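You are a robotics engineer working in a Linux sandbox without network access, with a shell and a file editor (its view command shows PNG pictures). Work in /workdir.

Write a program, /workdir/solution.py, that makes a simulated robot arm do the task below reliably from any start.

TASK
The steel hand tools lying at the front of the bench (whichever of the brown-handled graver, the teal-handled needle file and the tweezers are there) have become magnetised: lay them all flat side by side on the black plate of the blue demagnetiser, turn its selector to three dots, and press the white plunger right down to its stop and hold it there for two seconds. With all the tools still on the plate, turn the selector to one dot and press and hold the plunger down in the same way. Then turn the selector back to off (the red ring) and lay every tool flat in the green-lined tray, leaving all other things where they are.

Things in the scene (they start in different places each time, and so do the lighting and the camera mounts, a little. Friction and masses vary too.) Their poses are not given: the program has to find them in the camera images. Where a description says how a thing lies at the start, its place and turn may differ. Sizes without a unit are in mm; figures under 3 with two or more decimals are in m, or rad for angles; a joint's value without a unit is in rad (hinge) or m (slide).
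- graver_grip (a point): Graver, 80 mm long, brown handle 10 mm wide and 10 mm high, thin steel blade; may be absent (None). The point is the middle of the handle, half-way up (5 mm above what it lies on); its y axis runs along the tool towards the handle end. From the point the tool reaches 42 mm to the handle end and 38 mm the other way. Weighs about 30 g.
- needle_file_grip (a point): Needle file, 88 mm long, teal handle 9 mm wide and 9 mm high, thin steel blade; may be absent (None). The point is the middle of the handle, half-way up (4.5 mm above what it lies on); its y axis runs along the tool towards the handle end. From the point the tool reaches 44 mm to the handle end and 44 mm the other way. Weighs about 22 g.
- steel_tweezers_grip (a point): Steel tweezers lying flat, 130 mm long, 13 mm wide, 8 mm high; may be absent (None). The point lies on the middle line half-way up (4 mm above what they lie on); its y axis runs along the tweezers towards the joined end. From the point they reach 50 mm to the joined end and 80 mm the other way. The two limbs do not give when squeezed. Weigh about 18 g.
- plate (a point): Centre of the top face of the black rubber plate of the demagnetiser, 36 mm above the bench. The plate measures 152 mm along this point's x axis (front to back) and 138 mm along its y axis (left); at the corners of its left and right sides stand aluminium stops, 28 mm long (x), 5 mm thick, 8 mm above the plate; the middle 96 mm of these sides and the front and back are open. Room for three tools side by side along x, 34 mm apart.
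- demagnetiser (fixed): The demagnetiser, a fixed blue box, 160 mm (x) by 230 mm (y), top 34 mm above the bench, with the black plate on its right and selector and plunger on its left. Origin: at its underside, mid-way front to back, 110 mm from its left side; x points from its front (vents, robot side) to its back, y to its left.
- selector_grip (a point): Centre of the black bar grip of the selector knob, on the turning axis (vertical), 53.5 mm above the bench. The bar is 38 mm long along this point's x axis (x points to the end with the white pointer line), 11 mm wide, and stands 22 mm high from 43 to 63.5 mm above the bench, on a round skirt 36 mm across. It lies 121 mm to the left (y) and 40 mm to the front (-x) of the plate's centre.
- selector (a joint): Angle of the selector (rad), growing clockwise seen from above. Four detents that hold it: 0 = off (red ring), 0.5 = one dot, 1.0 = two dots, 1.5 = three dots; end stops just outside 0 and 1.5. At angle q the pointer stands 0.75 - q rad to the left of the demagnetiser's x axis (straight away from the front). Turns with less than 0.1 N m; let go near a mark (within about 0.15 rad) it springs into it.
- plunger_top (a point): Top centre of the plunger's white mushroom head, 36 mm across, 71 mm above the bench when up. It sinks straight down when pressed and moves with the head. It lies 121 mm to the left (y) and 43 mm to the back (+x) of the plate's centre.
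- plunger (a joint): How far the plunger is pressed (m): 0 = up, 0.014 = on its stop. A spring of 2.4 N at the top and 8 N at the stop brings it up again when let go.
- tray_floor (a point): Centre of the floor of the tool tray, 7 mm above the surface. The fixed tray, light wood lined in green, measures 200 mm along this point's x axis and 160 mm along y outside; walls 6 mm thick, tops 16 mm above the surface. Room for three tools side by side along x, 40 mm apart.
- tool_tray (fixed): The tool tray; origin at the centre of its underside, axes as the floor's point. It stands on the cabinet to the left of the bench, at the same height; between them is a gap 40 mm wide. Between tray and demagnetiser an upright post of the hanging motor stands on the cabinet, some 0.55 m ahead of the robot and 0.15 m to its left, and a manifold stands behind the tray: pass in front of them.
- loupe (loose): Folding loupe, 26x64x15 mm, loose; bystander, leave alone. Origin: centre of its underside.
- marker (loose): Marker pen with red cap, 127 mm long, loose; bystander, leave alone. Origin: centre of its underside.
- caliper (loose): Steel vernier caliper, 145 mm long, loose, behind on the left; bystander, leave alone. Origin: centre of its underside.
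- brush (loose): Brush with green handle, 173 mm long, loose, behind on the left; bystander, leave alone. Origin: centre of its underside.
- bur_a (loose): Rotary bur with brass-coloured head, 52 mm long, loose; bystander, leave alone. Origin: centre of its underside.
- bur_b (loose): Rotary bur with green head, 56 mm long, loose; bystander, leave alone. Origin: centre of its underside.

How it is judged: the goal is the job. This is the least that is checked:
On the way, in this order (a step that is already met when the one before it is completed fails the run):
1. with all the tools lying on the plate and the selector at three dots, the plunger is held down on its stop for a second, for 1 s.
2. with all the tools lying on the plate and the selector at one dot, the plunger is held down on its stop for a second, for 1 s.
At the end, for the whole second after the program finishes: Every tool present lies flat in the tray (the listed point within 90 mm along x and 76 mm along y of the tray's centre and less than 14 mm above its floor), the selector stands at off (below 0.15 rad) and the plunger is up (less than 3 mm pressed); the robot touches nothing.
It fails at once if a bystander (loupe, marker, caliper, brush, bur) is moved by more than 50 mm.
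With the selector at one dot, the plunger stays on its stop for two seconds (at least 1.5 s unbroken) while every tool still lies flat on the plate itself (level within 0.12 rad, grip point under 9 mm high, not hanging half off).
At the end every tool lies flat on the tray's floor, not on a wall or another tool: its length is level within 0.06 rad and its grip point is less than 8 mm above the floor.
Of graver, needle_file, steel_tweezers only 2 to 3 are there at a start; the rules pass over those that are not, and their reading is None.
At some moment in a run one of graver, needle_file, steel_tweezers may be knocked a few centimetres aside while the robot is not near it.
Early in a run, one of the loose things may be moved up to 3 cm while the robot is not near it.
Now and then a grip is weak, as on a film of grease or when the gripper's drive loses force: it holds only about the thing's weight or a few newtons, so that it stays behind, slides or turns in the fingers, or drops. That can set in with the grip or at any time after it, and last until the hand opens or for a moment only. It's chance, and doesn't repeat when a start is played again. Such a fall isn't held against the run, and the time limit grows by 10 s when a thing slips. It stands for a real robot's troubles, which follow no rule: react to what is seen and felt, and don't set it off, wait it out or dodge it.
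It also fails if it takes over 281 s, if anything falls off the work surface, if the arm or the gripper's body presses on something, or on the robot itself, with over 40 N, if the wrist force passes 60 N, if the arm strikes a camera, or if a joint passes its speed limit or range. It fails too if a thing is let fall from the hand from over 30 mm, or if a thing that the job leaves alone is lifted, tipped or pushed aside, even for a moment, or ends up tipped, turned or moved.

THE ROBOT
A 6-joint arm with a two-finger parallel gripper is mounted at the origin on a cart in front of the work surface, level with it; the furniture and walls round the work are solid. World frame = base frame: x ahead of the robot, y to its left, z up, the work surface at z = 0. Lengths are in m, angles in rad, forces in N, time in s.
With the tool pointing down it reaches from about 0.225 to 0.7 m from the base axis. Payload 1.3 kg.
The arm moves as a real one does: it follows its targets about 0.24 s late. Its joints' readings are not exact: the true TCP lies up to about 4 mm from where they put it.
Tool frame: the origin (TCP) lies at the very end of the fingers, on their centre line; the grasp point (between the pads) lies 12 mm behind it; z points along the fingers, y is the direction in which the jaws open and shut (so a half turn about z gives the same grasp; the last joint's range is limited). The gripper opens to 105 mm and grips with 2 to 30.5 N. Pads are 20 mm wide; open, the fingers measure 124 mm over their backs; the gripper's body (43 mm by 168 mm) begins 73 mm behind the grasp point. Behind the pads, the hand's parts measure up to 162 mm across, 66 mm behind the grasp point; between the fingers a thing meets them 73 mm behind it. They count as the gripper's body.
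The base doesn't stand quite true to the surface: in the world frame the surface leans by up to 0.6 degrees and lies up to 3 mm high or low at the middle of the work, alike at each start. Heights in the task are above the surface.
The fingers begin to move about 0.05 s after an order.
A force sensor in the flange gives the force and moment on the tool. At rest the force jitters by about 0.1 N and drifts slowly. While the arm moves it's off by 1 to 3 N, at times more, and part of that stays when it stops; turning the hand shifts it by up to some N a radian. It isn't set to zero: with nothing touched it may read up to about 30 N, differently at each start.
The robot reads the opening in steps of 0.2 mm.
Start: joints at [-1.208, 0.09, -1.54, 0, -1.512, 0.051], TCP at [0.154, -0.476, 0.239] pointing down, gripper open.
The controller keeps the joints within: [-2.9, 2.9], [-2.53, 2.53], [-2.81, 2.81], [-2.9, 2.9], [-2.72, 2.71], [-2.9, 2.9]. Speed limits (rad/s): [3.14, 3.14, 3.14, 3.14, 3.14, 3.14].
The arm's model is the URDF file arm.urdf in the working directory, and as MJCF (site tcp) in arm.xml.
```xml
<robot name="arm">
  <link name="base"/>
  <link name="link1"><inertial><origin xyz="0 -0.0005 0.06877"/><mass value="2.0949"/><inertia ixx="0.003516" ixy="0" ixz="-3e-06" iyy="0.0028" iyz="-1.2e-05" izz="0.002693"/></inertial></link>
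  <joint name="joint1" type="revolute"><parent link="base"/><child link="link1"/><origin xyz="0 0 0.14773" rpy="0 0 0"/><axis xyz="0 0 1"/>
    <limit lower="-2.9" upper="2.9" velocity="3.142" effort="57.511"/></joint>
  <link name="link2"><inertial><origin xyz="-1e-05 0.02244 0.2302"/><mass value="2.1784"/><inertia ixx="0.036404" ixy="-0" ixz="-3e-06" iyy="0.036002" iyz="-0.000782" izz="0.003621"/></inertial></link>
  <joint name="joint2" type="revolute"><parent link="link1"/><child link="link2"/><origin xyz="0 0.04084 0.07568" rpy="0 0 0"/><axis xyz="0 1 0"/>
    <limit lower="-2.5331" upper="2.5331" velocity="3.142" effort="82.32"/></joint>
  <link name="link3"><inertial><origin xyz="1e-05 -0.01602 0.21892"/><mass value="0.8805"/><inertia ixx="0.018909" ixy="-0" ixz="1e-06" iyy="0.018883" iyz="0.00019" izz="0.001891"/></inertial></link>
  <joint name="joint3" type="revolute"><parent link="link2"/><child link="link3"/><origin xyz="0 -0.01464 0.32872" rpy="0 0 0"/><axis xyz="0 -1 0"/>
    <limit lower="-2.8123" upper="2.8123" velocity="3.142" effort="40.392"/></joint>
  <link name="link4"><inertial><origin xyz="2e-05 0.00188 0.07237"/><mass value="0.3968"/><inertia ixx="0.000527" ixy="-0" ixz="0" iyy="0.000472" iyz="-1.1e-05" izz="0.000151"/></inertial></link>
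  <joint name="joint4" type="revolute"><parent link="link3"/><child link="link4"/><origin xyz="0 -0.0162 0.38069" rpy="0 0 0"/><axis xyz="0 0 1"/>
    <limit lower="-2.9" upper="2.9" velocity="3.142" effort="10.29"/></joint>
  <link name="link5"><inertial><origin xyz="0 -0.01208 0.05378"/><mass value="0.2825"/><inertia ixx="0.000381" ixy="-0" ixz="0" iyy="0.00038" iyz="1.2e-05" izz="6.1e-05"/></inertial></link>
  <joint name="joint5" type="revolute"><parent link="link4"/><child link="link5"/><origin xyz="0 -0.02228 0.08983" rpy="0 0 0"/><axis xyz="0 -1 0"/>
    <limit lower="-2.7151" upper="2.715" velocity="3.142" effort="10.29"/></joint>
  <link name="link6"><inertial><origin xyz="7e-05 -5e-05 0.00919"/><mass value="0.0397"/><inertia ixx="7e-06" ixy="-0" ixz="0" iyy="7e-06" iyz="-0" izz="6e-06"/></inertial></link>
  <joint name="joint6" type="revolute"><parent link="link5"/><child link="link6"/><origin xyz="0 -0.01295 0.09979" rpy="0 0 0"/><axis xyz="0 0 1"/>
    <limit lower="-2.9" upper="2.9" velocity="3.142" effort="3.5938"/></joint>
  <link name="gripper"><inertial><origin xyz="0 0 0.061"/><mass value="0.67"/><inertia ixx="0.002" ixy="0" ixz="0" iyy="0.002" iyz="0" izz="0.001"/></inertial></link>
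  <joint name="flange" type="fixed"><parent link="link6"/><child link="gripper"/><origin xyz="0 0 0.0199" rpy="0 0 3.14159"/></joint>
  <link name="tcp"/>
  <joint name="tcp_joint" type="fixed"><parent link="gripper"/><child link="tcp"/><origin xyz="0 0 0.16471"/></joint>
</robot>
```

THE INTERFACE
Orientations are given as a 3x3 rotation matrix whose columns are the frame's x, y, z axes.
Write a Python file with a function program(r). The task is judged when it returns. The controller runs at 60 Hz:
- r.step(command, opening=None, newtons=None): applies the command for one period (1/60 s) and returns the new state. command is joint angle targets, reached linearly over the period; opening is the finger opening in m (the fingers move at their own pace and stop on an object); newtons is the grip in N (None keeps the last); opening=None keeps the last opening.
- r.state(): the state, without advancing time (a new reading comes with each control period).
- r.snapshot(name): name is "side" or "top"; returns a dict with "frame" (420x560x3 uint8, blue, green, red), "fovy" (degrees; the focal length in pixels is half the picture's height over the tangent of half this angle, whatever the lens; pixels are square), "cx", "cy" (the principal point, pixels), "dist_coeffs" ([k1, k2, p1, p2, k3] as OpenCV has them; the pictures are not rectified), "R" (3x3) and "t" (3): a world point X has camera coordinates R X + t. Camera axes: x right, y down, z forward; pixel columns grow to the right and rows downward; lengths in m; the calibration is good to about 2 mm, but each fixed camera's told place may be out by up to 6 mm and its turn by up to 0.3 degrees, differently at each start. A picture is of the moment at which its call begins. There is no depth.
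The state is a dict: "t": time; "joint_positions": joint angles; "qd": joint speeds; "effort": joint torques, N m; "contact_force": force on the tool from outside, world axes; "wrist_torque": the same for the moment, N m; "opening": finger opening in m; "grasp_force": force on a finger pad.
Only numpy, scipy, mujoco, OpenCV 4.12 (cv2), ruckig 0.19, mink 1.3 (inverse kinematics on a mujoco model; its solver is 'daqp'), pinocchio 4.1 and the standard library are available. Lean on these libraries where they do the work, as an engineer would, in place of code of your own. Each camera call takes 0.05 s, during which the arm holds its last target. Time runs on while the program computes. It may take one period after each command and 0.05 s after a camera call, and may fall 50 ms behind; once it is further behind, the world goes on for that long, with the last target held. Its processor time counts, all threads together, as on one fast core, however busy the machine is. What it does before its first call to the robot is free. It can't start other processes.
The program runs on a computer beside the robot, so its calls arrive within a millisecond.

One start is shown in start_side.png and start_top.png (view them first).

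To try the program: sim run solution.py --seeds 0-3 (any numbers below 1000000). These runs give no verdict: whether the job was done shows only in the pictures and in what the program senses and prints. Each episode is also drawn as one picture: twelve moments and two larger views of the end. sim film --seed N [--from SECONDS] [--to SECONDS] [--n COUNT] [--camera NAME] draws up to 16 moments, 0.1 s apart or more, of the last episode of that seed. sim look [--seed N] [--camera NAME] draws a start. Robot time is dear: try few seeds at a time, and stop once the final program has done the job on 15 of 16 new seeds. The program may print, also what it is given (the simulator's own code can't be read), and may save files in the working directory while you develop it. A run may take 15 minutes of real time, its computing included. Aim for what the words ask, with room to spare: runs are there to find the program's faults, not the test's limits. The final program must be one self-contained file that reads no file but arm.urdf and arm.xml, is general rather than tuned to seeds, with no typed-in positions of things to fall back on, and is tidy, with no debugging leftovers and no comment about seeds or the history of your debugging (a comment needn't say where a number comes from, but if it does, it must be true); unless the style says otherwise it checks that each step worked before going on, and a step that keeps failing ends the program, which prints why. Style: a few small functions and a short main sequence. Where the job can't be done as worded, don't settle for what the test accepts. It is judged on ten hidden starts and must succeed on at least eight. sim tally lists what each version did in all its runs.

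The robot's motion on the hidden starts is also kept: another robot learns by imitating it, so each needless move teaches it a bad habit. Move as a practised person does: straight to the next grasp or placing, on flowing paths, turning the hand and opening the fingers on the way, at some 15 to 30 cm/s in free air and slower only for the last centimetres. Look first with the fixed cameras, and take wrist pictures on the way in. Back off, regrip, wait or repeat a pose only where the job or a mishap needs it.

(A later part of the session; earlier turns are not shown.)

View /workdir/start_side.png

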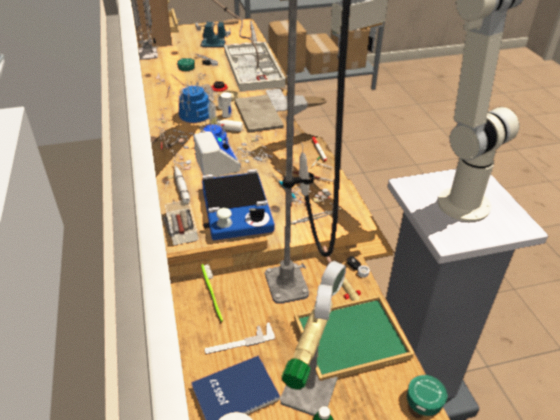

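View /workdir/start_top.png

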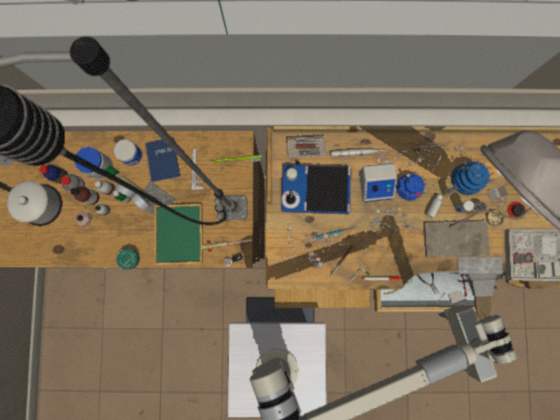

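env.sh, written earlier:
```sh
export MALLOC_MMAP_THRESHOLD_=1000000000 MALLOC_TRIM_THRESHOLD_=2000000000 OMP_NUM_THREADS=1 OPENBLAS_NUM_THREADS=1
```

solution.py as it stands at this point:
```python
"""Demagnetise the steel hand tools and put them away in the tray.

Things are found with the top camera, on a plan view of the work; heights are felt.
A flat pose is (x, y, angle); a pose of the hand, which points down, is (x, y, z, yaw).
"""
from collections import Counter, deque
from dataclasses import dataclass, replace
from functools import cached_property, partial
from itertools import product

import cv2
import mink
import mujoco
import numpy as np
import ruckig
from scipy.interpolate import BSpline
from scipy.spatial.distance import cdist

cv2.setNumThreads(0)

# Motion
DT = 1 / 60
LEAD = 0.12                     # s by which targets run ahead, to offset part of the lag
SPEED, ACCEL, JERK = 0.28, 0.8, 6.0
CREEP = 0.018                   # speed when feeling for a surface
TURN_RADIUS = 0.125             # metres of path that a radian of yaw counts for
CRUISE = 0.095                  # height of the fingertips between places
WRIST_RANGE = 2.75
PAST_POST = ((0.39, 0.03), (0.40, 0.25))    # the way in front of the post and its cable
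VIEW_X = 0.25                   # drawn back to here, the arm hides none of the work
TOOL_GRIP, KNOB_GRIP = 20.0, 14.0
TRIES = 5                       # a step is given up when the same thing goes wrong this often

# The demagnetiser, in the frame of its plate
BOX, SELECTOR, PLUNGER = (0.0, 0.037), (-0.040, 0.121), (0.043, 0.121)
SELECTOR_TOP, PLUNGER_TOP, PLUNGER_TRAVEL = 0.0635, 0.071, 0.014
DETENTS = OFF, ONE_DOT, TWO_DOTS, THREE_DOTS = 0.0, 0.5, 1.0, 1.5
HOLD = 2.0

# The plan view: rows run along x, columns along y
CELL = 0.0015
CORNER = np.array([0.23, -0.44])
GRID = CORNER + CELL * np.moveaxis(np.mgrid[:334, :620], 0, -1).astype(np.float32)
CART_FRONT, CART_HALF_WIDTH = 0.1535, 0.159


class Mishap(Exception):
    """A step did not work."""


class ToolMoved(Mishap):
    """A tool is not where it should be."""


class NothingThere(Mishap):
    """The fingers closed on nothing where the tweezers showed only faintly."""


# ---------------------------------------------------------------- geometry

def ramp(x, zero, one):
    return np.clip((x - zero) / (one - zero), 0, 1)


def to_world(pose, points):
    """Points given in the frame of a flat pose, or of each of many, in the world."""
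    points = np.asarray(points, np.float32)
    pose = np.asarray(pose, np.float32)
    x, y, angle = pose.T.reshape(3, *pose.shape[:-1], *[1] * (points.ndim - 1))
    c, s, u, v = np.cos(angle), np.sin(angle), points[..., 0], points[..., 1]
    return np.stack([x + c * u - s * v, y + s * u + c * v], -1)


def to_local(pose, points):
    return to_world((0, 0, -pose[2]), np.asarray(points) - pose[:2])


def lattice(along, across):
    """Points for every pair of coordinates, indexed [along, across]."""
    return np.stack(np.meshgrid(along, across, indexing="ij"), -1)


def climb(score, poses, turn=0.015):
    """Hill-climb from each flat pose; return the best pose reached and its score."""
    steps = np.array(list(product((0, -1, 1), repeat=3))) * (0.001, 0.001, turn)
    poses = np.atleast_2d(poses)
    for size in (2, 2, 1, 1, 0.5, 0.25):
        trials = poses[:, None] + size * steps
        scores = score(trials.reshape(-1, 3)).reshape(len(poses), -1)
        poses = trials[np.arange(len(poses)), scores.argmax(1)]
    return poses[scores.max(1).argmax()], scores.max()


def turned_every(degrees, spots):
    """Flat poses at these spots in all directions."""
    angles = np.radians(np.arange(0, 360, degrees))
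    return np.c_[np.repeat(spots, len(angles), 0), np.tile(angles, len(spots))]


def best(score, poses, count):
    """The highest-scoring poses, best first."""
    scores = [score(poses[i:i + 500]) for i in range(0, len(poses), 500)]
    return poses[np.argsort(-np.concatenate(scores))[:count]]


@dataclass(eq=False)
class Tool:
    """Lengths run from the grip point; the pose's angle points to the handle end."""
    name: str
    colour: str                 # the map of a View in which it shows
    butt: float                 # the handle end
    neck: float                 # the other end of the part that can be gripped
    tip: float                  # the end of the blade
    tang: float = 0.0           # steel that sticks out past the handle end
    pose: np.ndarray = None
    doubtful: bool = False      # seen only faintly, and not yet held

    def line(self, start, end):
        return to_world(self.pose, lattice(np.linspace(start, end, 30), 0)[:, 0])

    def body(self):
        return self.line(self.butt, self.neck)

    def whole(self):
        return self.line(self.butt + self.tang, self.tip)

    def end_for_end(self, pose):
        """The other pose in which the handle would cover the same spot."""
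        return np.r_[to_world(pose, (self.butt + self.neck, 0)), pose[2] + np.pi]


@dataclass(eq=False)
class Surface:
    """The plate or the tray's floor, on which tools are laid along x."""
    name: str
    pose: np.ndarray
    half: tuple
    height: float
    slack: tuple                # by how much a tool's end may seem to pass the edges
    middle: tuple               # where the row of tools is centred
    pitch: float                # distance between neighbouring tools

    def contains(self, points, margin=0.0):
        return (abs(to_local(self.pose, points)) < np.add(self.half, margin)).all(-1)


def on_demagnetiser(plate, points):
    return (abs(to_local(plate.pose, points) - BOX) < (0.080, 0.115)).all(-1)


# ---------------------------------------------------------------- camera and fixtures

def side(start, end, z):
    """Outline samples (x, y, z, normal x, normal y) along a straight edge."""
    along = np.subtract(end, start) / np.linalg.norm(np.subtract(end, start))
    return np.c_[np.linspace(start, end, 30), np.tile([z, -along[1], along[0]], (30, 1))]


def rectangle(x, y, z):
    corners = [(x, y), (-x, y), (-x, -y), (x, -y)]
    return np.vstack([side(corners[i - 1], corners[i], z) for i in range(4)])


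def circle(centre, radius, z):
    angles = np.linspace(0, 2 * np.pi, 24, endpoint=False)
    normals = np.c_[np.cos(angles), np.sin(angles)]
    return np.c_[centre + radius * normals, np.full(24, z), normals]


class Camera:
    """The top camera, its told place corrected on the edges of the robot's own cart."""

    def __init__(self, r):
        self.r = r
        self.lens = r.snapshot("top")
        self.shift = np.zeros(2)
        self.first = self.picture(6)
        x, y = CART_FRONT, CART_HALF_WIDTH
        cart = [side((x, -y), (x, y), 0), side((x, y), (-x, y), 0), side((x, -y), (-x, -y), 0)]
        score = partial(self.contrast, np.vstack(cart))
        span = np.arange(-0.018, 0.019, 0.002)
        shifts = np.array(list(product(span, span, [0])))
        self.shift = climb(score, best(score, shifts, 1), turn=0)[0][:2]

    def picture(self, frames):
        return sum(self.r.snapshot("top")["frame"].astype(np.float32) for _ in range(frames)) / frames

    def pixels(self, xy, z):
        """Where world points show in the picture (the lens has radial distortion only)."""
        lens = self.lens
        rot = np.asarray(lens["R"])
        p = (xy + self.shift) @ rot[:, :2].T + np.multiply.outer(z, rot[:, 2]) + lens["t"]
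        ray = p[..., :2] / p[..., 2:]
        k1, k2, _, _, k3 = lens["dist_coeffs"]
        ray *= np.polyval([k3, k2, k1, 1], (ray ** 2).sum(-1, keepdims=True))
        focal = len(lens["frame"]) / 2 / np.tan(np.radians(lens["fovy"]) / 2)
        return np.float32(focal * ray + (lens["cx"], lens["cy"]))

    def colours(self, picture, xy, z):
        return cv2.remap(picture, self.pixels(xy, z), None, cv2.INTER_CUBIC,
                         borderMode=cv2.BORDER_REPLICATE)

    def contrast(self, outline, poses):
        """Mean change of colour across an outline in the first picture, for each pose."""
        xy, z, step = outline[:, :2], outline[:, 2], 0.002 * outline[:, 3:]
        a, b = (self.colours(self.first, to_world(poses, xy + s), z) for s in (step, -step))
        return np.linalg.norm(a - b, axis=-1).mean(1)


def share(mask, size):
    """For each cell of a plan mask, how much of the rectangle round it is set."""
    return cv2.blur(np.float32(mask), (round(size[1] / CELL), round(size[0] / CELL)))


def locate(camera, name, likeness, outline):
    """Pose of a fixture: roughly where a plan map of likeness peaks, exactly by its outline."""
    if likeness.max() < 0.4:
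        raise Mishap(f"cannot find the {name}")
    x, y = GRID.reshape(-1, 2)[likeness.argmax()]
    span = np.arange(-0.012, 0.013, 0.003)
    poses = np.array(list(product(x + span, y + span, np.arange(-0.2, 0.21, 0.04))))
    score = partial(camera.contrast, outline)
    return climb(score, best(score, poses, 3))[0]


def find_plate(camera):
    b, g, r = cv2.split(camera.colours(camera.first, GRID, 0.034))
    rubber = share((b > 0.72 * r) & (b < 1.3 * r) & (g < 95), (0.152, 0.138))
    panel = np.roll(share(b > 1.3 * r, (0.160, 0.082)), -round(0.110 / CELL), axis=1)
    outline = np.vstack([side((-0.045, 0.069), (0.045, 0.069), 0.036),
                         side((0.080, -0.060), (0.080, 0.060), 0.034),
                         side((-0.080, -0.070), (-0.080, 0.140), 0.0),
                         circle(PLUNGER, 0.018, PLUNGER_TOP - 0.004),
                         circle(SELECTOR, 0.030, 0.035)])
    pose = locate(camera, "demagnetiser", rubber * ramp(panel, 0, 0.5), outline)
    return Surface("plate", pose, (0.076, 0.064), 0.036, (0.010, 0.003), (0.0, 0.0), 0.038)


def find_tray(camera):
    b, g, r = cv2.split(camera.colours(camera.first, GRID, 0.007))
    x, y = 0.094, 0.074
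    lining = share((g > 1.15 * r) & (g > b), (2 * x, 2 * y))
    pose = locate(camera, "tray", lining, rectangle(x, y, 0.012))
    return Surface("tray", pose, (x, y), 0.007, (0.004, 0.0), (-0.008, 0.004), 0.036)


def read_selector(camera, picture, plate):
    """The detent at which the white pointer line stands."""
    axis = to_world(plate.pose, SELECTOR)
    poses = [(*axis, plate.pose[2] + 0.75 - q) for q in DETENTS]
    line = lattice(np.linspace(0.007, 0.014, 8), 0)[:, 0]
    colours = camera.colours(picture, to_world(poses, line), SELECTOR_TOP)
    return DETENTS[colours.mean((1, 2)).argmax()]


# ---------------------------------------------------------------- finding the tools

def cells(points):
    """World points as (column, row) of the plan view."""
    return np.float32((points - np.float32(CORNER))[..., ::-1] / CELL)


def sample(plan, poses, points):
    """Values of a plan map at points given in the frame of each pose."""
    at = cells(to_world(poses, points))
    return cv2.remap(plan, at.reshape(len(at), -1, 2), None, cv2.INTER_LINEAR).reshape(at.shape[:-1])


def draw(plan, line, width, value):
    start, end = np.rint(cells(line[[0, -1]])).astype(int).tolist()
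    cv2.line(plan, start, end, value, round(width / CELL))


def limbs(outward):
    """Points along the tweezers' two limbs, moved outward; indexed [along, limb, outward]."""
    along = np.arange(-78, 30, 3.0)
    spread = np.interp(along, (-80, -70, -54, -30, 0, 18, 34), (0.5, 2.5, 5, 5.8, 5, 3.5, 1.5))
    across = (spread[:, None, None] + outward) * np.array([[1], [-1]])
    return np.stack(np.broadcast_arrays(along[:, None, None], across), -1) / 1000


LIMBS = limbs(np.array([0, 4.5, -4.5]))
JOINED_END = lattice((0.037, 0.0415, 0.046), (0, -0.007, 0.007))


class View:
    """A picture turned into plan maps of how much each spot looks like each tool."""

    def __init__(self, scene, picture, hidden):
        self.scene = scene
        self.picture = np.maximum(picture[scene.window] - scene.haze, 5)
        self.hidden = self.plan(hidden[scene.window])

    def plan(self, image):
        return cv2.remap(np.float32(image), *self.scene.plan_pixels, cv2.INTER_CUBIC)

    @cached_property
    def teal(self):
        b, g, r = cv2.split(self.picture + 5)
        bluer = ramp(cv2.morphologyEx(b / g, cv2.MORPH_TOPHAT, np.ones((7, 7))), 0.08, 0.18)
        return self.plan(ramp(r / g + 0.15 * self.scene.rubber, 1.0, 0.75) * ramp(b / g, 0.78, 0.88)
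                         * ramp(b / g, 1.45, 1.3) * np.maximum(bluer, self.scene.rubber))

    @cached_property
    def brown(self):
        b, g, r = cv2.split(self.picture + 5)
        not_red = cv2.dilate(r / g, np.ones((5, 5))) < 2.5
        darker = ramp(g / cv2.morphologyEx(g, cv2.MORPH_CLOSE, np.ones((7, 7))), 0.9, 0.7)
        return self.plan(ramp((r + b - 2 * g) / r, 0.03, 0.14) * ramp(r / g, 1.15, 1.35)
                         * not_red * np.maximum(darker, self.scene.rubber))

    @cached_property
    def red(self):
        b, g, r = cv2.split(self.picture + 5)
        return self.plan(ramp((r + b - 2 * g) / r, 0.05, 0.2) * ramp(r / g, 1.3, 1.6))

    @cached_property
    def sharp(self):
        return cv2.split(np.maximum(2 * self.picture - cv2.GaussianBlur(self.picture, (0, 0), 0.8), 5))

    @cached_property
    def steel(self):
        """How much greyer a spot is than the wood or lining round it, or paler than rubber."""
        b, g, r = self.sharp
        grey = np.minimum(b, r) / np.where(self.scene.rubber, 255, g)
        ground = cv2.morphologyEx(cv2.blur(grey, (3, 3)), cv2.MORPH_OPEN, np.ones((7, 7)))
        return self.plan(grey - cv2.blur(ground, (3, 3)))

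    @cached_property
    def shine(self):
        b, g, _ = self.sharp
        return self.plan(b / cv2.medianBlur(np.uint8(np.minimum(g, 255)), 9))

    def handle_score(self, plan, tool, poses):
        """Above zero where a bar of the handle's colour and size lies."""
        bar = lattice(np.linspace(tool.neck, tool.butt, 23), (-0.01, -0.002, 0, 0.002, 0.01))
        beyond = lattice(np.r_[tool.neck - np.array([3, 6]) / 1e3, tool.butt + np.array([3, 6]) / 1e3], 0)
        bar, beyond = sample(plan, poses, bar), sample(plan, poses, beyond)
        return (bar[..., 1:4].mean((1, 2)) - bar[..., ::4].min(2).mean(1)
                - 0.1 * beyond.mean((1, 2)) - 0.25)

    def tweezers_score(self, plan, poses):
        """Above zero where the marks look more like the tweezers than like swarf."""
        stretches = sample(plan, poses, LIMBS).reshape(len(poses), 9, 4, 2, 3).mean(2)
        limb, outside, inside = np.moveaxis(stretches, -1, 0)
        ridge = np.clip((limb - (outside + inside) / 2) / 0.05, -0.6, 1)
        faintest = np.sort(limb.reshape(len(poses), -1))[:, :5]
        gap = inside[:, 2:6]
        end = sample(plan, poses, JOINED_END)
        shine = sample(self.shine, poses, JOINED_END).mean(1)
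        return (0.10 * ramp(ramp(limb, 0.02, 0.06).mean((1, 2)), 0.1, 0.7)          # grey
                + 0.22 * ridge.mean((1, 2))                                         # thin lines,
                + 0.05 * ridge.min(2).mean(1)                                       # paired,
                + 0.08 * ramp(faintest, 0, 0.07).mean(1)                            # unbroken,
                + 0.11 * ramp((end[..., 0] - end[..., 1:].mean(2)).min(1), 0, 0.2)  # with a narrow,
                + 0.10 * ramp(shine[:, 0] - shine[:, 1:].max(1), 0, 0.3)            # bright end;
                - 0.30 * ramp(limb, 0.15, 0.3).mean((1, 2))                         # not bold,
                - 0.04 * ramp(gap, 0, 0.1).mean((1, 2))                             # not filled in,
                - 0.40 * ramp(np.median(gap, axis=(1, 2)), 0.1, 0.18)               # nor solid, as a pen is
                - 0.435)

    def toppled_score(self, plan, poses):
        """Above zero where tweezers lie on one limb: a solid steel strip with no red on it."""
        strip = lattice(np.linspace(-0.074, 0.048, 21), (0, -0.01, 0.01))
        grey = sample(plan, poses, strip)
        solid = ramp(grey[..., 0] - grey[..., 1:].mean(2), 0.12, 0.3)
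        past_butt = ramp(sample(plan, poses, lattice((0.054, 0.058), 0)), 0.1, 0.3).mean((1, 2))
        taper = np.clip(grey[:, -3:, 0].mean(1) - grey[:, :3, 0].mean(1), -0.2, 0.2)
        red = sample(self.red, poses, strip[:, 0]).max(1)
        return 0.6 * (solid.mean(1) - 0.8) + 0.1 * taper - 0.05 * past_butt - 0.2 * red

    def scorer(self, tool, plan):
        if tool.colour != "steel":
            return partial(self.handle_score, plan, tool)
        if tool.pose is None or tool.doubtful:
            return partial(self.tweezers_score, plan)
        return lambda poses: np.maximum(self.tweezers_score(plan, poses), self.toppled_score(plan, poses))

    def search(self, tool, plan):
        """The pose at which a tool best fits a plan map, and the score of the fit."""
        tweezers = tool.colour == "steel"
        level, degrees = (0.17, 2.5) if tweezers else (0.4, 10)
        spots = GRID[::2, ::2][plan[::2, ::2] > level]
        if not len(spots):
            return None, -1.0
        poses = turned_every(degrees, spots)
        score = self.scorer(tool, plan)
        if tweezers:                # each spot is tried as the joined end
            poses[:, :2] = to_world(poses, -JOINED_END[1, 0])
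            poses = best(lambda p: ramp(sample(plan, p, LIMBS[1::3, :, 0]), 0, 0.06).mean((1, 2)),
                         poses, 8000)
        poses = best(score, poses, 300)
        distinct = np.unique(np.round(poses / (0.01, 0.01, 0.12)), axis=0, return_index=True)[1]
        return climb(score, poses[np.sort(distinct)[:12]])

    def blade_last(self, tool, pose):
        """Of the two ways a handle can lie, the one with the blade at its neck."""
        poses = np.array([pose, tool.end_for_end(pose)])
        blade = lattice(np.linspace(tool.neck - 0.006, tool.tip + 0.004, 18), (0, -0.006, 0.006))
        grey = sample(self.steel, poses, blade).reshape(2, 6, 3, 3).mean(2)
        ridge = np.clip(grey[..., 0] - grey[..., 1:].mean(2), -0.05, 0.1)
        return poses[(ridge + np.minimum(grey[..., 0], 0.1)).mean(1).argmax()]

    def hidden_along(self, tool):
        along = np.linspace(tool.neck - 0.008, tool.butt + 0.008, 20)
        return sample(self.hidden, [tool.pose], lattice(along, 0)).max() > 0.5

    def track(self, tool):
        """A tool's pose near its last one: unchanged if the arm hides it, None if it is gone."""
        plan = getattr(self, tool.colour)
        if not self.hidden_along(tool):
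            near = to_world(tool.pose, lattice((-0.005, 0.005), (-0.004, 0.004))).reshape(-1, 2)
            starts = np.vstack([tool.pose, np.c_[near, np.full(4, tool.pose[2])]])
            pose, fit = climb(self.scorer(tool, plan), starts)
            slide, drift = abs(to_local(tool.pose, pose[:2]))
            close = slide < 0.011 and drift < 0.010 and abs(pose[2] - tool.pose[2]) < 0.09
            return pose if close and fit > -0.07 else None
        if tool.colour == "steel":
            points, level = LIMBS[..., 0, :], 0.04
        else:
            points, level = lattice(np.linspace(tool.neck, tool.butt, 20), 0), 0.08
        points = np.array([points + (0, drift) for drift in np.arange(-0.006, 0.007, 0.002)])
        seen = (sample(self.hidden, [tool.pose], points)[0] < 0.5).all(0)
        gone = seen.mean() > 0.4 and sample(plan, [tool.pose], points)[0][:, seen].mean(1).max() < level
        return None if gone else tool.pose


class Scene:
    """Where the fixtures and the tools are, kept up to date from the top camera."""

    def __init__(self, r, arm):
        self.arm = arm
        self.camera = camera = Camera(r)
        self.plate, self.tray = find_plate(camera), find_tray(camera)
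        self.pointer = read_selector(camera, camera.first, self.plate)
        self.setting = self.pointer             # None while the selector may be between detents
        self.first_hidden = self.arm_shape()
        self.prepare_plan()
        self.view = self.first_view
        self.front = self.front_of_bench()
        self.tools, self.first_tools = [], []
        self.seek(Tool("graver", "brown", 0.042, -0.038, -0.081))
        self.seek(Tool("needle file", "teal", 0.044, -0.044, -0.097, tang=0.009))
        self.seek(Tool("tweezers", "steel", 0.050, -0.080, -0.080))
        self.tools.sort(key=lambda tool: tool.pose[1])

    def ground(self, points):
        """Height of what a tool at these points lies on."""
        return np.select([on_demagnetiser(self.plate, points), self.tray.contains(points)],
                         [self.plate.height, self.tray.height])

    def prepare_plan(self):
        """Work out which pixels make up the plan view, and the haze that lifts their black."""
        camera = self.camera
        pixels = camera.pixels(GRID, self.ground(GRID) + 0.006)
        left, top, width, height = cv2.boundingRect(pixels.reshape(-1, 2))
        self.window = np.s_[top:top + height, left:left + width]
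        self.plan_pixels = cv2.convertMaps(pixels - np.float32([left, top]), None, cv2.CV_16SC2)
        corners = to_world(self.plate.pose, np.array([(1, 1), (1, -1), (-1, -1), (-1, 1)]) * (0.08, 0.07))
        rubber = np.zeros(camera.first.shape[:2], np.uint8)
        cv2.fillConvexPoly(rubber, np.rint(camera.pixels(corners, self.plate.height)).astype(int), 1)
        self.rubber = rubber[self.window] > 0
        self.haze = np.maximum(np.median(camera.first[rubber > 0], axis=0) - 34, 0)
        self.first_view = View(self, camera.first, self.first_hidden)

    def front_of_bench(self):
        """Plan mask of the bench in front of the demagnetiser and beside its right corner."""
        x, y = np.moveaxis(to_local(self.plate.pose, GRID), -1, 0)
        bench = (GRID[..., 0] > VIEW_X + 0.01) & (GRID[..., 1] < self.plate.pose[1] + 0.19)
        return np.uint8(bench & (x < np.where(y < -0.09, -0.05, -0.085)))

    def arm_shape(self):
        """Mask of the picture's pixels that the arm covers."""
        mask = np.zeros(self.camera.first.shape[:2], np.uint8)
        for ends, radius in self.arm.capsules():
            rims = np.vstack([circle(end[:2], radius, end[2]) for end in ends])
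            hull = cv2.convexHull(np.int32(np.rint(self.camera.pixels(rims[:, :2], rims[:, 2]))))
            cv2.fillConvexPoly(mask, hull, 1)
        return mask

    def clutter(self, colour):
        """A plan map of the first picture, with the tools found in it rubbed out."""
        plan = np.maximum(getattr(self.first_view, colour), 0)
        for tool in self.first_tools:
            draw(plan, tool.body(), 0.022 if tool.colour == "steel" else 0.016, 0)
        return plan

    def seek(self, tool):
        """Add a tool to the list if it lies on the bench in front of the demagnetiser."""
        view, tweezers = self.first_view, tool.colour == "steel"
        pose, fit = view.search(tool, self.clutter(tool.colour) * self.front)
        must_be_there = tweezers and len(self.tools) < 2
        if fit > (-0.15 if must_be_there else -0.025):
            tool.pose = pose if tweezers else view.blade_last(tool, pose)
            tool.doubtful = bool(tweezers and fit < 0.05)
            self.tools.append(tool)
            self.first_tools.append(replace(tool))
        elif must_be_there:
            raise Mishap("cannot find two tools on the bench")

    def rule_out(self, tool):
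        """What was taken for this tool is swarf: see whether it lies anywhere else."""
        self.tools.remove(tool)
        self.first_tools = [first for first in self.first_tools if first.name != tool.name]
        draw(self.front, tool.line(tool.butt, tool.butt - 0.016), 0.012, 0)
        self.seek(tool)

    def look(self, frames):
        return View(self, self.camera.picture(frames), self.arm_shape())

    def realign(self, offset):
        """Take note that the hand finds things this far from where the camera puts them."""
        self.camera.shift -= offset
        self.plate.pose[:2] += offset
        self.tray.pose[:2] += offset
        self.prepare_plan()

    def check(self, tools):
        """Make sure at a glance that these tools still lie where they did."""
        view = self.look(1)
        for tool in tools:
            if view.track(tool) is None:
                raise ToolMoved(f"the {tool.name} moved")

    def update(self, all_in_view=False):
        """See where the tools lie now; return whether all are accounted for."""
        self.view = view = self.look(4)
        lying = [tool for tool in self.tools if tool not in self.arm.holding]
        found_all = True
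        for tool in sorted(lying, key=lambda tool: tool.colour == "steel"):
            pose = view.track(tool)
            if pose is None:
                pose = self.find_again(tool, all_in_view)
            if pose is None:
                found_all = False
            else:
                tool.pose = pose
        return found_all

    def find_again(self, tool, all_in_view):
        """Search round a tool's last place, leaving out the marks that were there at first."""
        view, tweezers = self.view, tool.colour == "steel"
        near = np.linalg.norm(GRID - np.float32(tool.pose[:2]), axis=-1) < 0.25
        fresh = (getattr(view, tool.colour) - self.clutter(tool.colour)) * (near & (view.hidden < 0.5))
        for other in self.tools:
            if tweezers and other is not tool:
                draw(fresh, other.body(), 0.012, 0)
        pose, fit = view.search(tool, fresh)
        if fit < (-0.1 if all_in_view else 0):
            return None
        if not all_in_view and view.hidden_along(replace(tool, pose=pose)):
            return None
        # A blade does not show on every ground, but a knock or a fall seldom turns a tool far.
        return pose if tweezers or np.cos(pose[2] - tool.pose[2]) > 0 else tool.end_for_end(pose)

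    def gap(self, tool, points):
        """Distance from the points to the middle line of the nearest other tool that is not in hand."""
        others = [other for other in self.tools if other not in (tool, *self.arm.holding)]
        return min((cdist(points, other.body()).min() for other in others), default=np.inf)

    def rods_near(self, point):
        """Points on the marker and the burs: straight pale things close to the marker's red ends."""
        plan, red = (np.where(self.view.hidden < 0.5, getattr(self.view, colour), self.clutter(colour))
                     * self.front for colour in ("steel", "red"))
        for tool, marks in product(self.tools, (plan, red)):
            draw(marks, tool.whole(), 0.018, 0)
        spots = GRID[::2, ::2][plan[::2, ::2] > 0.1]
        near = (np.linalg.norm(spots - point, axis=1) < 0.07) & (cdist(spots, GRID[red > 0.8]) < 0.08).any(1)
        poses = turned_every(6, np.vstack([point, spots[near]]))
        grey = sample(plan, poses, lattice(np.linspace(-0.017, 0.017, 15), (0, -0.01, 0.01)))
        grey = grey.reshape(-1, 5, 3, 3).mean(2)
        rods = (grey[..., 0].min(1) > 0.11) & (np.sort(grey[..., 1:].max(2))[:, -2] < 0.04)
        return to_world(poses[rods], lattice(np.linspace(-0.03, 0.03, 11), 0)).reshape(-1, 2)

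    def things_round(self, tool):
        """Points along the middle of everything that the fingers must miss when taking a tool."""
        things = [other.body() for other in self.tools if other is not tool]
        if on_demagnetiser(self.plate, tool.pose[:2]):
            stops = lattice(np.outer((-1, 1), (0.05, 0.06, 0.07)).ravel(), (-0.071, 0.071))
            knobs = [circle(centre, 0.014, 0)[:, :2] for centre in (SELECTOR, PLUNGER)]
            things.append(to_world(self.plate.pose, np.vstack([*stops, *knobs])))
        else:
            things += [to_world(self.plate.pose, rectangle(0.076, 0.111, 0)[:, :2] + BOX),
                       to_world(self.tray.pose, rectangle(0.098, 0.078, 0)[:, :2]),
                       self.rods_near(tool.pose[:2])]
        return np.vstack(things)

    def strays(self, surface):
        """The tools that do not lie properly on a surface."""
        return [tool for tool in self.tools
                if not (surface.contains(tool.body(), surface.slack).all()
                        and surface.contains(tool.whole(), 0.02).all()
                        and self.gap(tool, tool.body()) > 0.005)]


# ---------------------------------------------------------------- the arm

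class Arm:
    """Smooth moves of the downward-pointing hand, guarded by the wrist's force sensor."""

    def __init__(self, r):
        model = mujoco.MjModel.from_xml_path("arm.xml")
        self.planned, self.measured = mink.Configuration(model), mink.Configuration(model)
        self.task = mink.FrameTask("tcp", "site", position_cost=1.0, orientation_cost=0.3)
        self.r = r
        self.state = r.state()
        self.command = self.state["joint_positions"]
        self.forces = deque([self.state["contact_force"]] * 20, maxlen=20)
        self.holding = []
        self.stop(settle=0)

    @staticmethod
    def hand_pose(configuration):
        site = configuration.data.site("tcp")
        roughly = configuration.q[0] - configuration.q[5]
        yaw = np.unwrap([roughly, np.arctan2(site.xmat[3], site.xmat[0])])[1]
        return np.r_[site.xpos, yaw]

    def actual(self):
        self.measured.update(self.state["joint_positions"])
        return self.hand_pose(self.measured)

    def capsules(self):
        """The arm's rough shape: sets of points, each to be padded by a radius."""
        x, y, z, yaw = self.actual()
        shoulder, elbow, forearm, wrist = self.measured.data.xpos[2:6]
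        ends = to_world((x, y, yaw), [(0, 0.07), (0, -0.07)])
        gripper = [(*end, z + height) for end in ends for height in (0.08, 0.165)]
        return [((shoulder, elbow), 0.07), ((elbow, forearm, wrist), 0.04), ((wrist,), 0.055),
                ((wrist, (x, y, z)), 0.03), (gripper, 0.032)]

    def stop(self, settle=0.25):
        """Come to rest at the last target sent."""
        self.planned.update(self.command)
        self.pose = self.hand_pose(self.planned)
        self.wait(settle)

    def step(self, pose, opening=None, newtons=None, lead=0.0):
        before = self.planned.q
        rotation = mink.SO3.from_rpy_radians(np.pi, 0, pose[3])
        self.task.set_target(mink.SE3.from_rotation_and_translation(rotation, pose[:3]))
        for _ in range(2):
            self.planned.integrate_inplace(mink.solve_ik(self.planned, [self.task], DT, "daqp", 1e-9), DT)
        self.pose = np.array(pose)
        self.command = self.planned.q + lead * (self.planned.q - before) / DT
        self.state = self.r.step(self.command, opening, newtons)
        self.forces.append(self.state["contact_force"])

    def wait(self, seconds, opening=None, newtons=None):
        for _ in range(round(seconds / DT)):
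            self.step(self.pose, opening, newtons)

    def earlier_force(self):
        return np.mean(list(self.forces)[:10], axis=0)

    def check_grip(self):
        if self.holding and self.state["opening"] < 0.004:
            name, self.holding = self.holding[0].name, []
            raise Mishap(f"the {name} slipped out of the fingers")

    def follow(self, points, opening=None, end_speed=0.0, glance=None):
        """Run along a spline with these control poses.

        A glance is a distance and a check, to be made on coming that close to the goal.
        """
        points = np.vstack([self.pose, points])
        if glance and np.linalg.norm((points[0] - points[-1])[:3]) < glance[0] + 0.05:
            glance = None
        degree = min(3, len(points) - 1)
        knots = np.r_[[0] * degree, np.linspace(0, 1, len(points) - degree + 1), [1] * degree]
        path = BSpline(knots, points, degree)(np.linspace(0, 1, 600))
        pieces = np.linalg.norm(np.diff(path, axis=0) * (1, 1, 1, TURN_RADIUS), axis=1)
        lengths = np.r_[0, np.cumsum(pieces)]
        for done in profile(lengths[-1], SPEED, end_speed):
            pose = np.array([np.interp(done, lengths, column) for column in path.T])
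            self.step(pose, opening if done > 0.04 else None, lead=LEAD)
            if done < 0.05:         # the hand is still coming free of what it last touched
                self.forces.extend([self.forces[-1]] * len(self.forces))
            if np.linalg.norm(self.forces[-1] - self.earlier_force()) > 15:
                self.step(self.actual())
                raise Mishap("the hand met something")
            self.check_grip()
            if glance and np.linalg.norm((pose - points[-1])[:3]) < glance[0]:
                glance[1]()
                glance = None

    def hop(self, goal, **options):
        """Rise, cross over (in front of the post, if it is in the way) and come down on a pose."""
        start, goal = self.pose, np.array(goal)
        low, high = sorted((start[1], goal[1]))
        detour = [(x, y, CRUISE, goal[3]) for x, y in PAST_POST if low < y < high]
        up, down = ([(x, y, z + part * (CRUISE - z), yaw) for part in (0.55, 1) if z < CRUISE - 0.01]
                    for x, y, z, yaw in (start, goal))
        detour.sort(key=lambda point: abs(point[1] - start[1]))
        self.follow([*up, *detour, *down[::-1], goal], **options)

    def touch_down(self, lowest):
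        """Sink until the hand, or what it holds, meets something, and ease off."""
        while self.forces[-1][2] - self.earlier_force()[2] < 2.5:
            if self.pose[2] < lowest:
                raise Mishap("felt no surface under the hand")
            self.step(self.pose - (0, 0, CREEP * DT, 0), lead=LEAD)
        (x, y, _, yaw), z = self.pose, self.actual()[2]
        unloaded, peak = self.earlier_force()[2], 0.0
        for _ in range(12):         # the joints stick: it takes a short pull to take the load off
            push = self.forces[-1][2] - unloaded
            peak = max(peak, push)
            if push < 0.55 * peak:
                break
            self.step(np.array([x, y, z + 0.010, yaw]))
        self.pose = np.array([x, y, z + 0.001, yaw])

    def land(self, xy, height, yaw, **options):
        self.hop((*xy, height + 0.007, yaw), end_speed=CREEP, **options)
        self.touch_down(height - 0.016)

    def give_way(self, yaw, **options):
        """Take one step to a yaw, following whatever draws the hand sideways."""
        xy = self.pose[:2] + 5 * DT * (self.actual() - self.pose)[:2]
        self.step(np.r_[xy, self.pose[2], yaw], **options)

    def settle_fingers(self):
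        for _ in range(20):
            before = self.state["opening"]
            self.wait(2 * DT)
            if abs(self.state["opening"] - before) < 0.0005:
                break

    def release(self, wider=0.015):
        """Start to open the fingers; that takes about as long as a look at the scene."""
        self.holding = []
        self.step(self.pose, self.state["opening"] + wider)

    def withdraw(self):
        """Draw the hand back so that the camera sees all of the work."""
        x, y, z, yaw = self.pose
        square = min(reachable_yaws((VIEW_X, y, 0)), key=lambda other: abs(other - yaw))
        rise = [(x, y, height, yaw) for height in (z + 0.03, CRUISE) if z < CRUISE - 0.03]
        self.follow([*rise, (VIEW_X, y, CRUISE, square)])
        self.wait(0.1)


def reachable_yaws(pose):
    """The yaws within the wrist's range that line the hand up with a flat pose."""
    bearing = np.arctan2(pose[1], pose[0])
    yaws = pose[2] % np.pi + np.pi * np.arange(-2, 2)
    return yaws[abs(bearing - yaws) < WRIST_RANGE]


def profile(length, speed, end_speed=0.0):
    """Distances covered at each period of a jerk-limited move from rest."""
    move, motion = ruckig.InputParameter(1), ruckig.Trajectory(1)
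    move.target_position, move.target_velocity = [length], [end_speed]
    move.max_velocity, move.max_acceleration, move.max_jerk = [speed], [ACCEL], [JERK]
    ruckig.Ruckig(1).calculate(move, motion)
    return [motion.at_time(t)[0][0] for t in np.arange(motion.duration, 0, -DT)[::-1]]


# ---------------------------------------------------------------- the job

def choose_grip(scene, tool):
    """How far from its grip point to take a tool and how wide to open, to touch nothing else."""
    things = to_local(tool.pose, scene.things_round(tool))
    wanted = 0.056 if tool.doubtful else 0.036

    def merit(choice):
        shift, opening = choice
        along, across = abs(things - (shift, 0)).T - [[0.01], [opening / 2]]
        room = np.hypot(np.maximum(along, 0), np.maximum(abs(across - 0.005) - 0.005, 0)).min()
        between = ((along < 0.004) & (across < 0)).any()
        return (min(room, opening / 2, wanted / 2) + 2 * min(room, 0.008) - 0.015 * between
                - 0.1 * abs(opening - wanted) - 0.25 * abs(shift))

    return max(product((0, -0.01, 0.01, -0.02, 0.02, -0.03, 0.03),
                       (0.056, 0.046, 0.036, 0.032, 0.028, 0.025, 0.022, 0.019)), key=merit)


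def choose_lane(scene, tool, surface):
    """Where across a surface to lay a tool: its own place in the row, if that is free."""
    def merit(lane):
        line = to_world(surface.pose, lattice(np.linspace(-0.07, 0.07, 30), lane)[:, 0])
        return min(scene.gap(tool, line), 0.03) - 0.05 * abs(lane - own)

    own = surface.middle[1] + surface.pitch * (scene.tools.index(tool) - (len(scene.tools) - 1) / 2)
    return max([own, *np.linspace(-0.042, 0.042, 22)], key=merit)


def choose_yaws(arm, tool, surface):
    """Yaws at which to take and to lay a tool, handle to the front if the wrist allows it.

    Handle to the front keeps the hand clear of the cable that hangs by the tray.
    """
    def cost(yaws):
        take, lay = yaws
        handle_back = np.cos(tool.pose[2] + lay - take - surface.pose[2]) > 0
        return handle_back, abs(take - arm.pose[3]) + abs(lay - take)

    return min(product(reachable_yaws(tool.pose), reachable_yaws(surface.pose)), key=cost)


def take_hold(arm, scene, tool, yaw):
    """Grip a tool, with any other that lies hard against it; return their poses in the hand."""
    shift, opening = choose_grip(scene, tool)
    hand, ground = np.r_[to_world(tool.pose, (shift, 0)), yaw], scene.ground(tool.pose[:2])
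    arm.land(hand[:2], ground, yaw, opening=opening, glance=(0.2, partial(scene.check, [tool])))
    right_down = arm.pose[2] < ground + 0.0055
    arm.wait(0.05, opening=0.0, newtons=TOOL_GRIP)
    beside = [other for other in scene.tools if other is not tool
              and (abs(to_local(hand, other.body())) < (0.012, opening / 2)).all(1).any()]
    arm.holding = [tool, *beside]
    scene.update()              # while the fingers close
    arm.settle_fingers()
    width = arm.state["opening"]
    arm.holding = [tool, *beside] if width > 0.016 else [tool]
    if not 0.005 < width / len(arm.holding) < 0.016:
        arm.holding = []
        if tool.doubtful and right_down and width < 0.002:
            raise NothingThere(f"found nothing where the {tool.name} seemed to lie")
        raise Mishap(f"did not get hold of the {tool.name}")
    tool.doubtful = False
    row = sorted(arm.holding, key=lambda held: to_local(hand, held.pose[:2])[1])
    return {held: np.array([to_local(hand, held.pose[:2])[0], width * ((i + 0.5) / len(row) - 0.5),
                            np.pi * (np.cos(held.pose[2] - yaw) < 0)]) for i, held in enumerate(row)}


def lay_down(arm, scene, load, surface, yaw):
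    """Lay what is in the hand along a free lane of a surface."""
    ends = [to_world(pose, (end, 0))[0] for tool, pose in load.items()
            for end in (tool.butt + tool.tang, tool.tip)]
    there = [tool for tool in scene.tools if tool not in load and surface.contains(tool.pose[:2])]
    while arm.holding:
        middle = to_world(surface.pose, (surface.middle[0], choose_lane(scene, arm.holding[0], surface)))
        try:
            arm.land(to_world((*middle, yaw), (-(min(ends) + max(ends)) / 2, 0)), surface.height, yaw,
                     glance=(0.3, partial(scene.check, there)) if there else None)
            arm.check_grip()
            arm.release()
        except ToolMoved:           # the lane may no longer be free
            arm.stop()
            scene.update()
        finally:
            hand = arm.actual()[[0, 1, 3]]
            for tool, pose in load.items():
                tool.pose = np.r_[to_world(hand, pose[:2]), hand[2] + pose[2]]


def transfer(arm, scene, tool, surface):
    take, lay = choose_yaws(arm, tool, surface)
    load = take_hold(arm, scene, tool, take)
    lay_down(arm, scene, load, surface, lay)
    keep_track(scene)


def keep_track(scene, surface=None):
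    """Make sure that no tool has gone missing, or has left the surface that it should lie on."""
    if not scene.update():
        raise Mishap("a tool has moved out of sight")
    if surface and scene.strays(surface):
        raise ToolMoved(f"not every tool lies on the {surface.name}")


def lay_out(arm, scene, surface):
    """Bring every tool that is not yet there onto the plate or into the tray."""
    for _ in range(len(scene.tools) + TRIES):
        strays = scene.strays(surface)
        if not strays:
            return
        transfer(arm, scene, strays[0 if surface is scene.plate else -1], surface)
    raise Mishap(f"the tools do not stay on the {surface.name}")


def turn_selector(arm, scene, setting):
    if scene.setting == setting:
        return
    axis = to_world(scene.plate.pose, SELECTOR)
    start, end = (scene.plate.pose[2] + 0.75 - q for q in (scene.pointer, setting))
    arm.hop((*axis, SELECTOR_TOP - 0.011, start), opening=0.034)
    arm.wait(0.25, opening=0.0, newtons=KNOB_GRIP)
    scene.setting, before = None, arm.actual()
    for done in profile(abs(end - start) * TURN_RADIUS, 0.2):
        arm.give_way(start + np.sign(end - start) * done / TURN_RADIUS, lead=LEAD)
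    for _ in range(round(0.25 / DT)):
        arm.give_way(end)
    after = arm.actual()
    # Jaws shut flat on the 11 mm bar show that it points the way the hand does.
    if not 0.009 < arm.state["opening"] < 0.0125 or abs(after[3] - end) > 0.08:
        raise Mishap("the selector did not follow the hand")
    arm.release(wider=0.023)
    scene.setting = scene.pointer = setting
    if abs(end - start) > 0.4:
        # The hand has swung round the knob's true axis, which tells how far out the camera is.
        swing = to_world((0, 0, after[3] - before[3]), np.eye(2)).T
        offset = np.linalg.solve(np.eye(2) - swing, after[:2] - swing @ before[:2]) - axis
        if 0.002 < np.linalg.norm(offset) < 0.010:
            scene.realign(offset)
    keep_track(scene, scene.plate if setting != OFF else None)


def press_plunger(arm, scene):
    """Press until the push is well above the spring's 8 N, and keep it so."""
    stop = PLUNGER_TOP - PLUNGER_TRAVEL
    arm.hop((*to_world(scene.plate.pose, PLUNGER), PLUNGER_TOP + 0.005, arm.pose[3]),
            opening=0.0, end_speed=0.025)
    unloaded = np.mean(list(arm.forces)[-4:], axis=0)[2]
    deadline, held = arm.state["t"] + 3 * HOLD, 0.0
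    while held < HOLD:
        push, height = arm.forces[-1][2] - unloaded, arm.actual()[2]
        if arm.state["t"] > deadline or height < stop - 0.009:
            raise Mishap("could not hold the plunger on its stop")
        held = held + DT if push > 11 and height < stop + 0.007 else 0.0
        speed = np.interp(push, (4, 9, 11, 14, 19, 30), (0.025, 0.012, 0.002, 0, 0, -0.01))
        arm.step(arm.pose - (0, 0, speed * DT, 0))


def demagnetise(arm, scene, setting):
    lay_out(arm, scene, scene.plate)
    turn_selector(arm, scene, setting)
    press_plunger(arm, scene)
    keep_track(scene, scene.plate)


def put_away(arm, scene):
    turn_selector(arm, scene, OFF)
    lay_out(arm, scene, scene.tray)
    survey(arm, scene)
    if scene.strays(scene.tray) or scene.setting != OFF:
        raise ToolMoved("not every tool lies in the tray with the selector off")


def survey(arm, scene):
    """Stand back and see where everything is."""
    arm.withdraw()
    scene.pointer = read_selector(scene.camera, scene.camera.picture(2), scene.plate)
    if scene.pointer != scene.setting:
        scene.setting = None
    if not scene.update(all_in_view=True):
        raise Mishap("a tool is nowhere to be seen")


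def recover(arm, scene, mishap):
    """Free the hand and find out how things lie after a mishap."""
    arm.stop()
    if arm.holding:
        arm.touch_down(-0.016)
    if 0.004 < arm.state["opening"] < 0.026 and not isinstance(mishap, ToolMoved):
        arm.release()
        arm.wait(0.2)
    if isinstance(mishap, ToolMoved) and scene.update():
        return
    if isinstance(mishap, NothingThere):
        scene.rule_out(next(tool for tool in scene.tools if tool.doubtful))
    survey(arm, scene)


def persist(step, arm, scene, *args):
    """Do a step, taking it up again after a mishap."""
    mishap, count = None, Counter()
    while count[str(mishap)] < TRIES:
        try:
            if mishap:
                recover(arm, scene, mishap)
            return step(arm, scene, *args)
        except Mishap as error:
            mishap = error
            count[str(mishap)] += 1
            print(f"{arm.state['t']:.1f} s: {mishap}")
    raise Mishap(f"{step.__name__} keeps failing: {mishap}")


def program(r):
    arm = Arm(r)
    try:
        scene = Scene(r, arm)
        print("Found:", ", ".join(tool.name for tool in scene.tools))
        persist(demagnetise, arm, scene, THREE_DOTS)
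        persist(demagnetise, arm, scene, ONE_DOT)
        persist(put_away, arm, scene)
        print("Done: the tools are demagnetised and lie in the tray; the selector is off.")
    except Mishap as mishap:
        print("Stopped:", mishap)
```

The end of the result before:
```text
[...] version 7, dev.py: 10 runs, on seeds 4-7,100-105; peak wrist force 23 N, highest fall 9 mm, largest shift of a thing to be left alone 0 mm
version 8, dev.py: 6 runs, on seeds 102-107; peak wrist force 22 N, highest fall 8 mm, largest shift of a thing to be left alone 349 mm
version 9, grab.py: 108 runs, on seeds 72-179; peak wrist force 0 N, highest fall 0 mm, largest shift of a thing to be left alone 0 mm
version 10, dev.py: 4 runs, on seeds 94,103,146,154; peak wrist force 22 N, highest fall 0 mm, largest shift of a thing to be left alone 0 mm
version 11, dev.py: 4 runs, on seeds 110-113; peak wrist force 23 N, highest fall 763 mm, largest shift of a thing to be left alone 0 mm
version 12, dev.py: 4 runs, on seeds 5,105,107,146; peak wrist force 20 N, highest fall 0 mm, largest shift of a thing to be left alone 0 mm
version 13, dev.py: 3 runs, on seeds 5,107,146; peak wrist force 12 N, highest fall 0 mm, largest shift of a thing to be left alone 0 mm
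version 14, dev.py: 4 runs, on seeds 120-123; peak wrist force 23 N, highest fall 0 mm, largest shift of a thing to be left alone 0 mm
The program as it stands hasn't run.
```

```bash
cd /workdir && . ./env.sh && python3 - <<'E'
s=open('solution.py').read()
old="""            if pose is None:
                pose = self.find_again(tool, all_in_view)
            if pose is None:
                found_all"""
new="""            if pose is None:
                print(f"{self.arm.state['t']:.1f} s: looking for the {tool.name}, which is not where it was")
                pose = self.find_again(tool, all_in_view)
            if pose is None:
                found_all"""
assert old in s
open('solution.py','w').write(s.replace(old,new))
E
awk 'length>110' solution.py; sim run solution.py --seeds 200-203
```

```text
seed 200: ran (58.43 s, 0.65 s of it while the program computed)
  peaks (forces smoothed over 0.04 s; joint_speed as a share of its limit): {'wrist_N': 21.34, 'joint_speed': 0.62}
  printed:
    Found: graver, needle file, tweezers
    5.9 s: looking for the needle file, which is not where it was
    Done: the tools are demagnetised and lie in the tray; the selector is off.
seed 201: ran (43.83 s, 0.4 s of it while the program computed)
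  peaks (forces smoothed over 0.04 s; joint_speed as a share of its limit): {'wrist_N': 21.55, 'joint_speed': 0.56}
  printed:
    Found: graver, needle file
    36.7 s: looking for the needle file, which is not where it was
    Done: the tools are demagnetised and lie in the tray; the selector is off.
seed 202: ran (46.37 s, 0.63 s of it while the program computed)
  peaks (forces smoothed over 0.04 s; joint_speed as a share of its limit): {'wrist_N': 21.73, 'joint_speed': 0.65}
  printed:
    Found: graver, tweezers
    34.8 s: looking for the graver, which is not where it was
    Done: the tools are demagnetised and lie in the tray; the selector is off.
seed 203: ran (67.9 s, 0.63 s of it while the program computed)
  peaks (forces smoothed over 0.04 s; joint_speed as a share of its limit): {'wrist_N': 22.28, 'joint_speed': 0.62}
  printed:
    Found: tweezers, graver, needle file
    19.1 s: looking for the tweezers, which is not where it was
    19.1 s: not every tool lies on the plate
    56.1 s: the tweezers slipped out of the fingers
    Done: the tools are demagnetised and lie in the tray; the selector is off.
seed 200 drawn, picture: /workdir/pics/film_225_200.png
seed 201 drawn, picture: /workdir/pics/film_225_201.png
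seed 202 drawn, picture: /workdir/pics/film_225_202.png
seed 203 drawn, picture: /workdir/pics/film_225_203.png
4 run
```

View /workdir/pics/film_225_203.png

```bash
cd /workdir && . ./env.sh && python3 -c "
import cv2;print(cv2.imread('pics/film_225_203.png').shape)"; sim tally | tail -3
```

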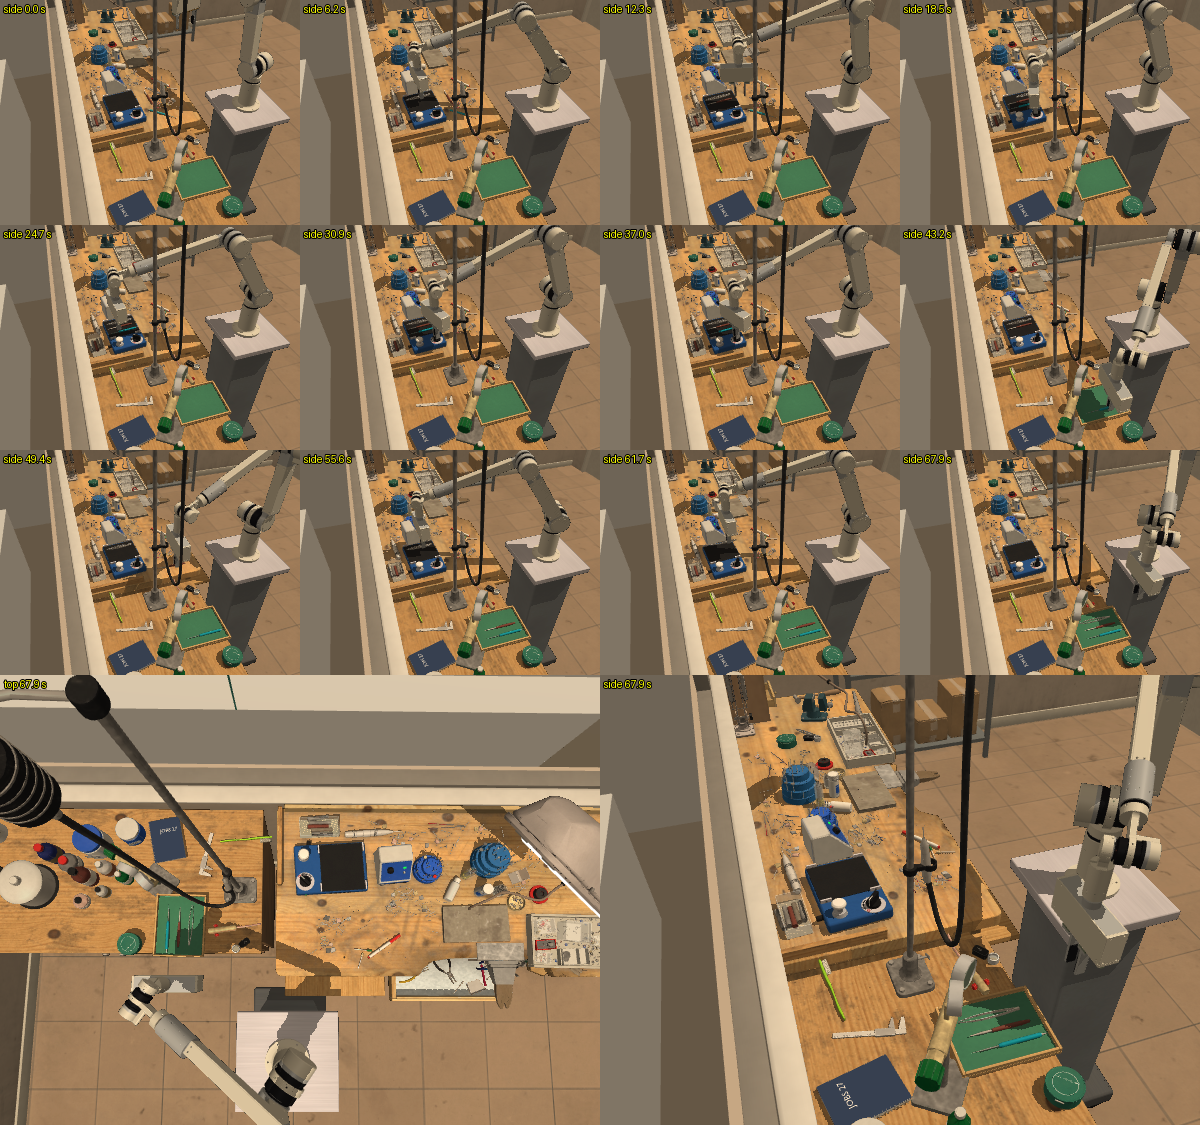

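```text
(1125, 1200, 3)
version 13, dev.py: 3 runs, on seeds 5,107,146; peak wrist force 12 N, highest fall 0 mm, largest shift of a thing to be left alone 0 mm
version 14, dev.py: 4 runs, on seeds 120-123; peak wrist force 23 N, highest fall 0 mm, largest shift of a thing to be left alone 0 mm
version 15, solution.py as it stands: 4 runs, on seeds 200-203; peak wrist force 22 N, highest fall 0 mm, largest shift of a thing to be left alone 0 mm
```

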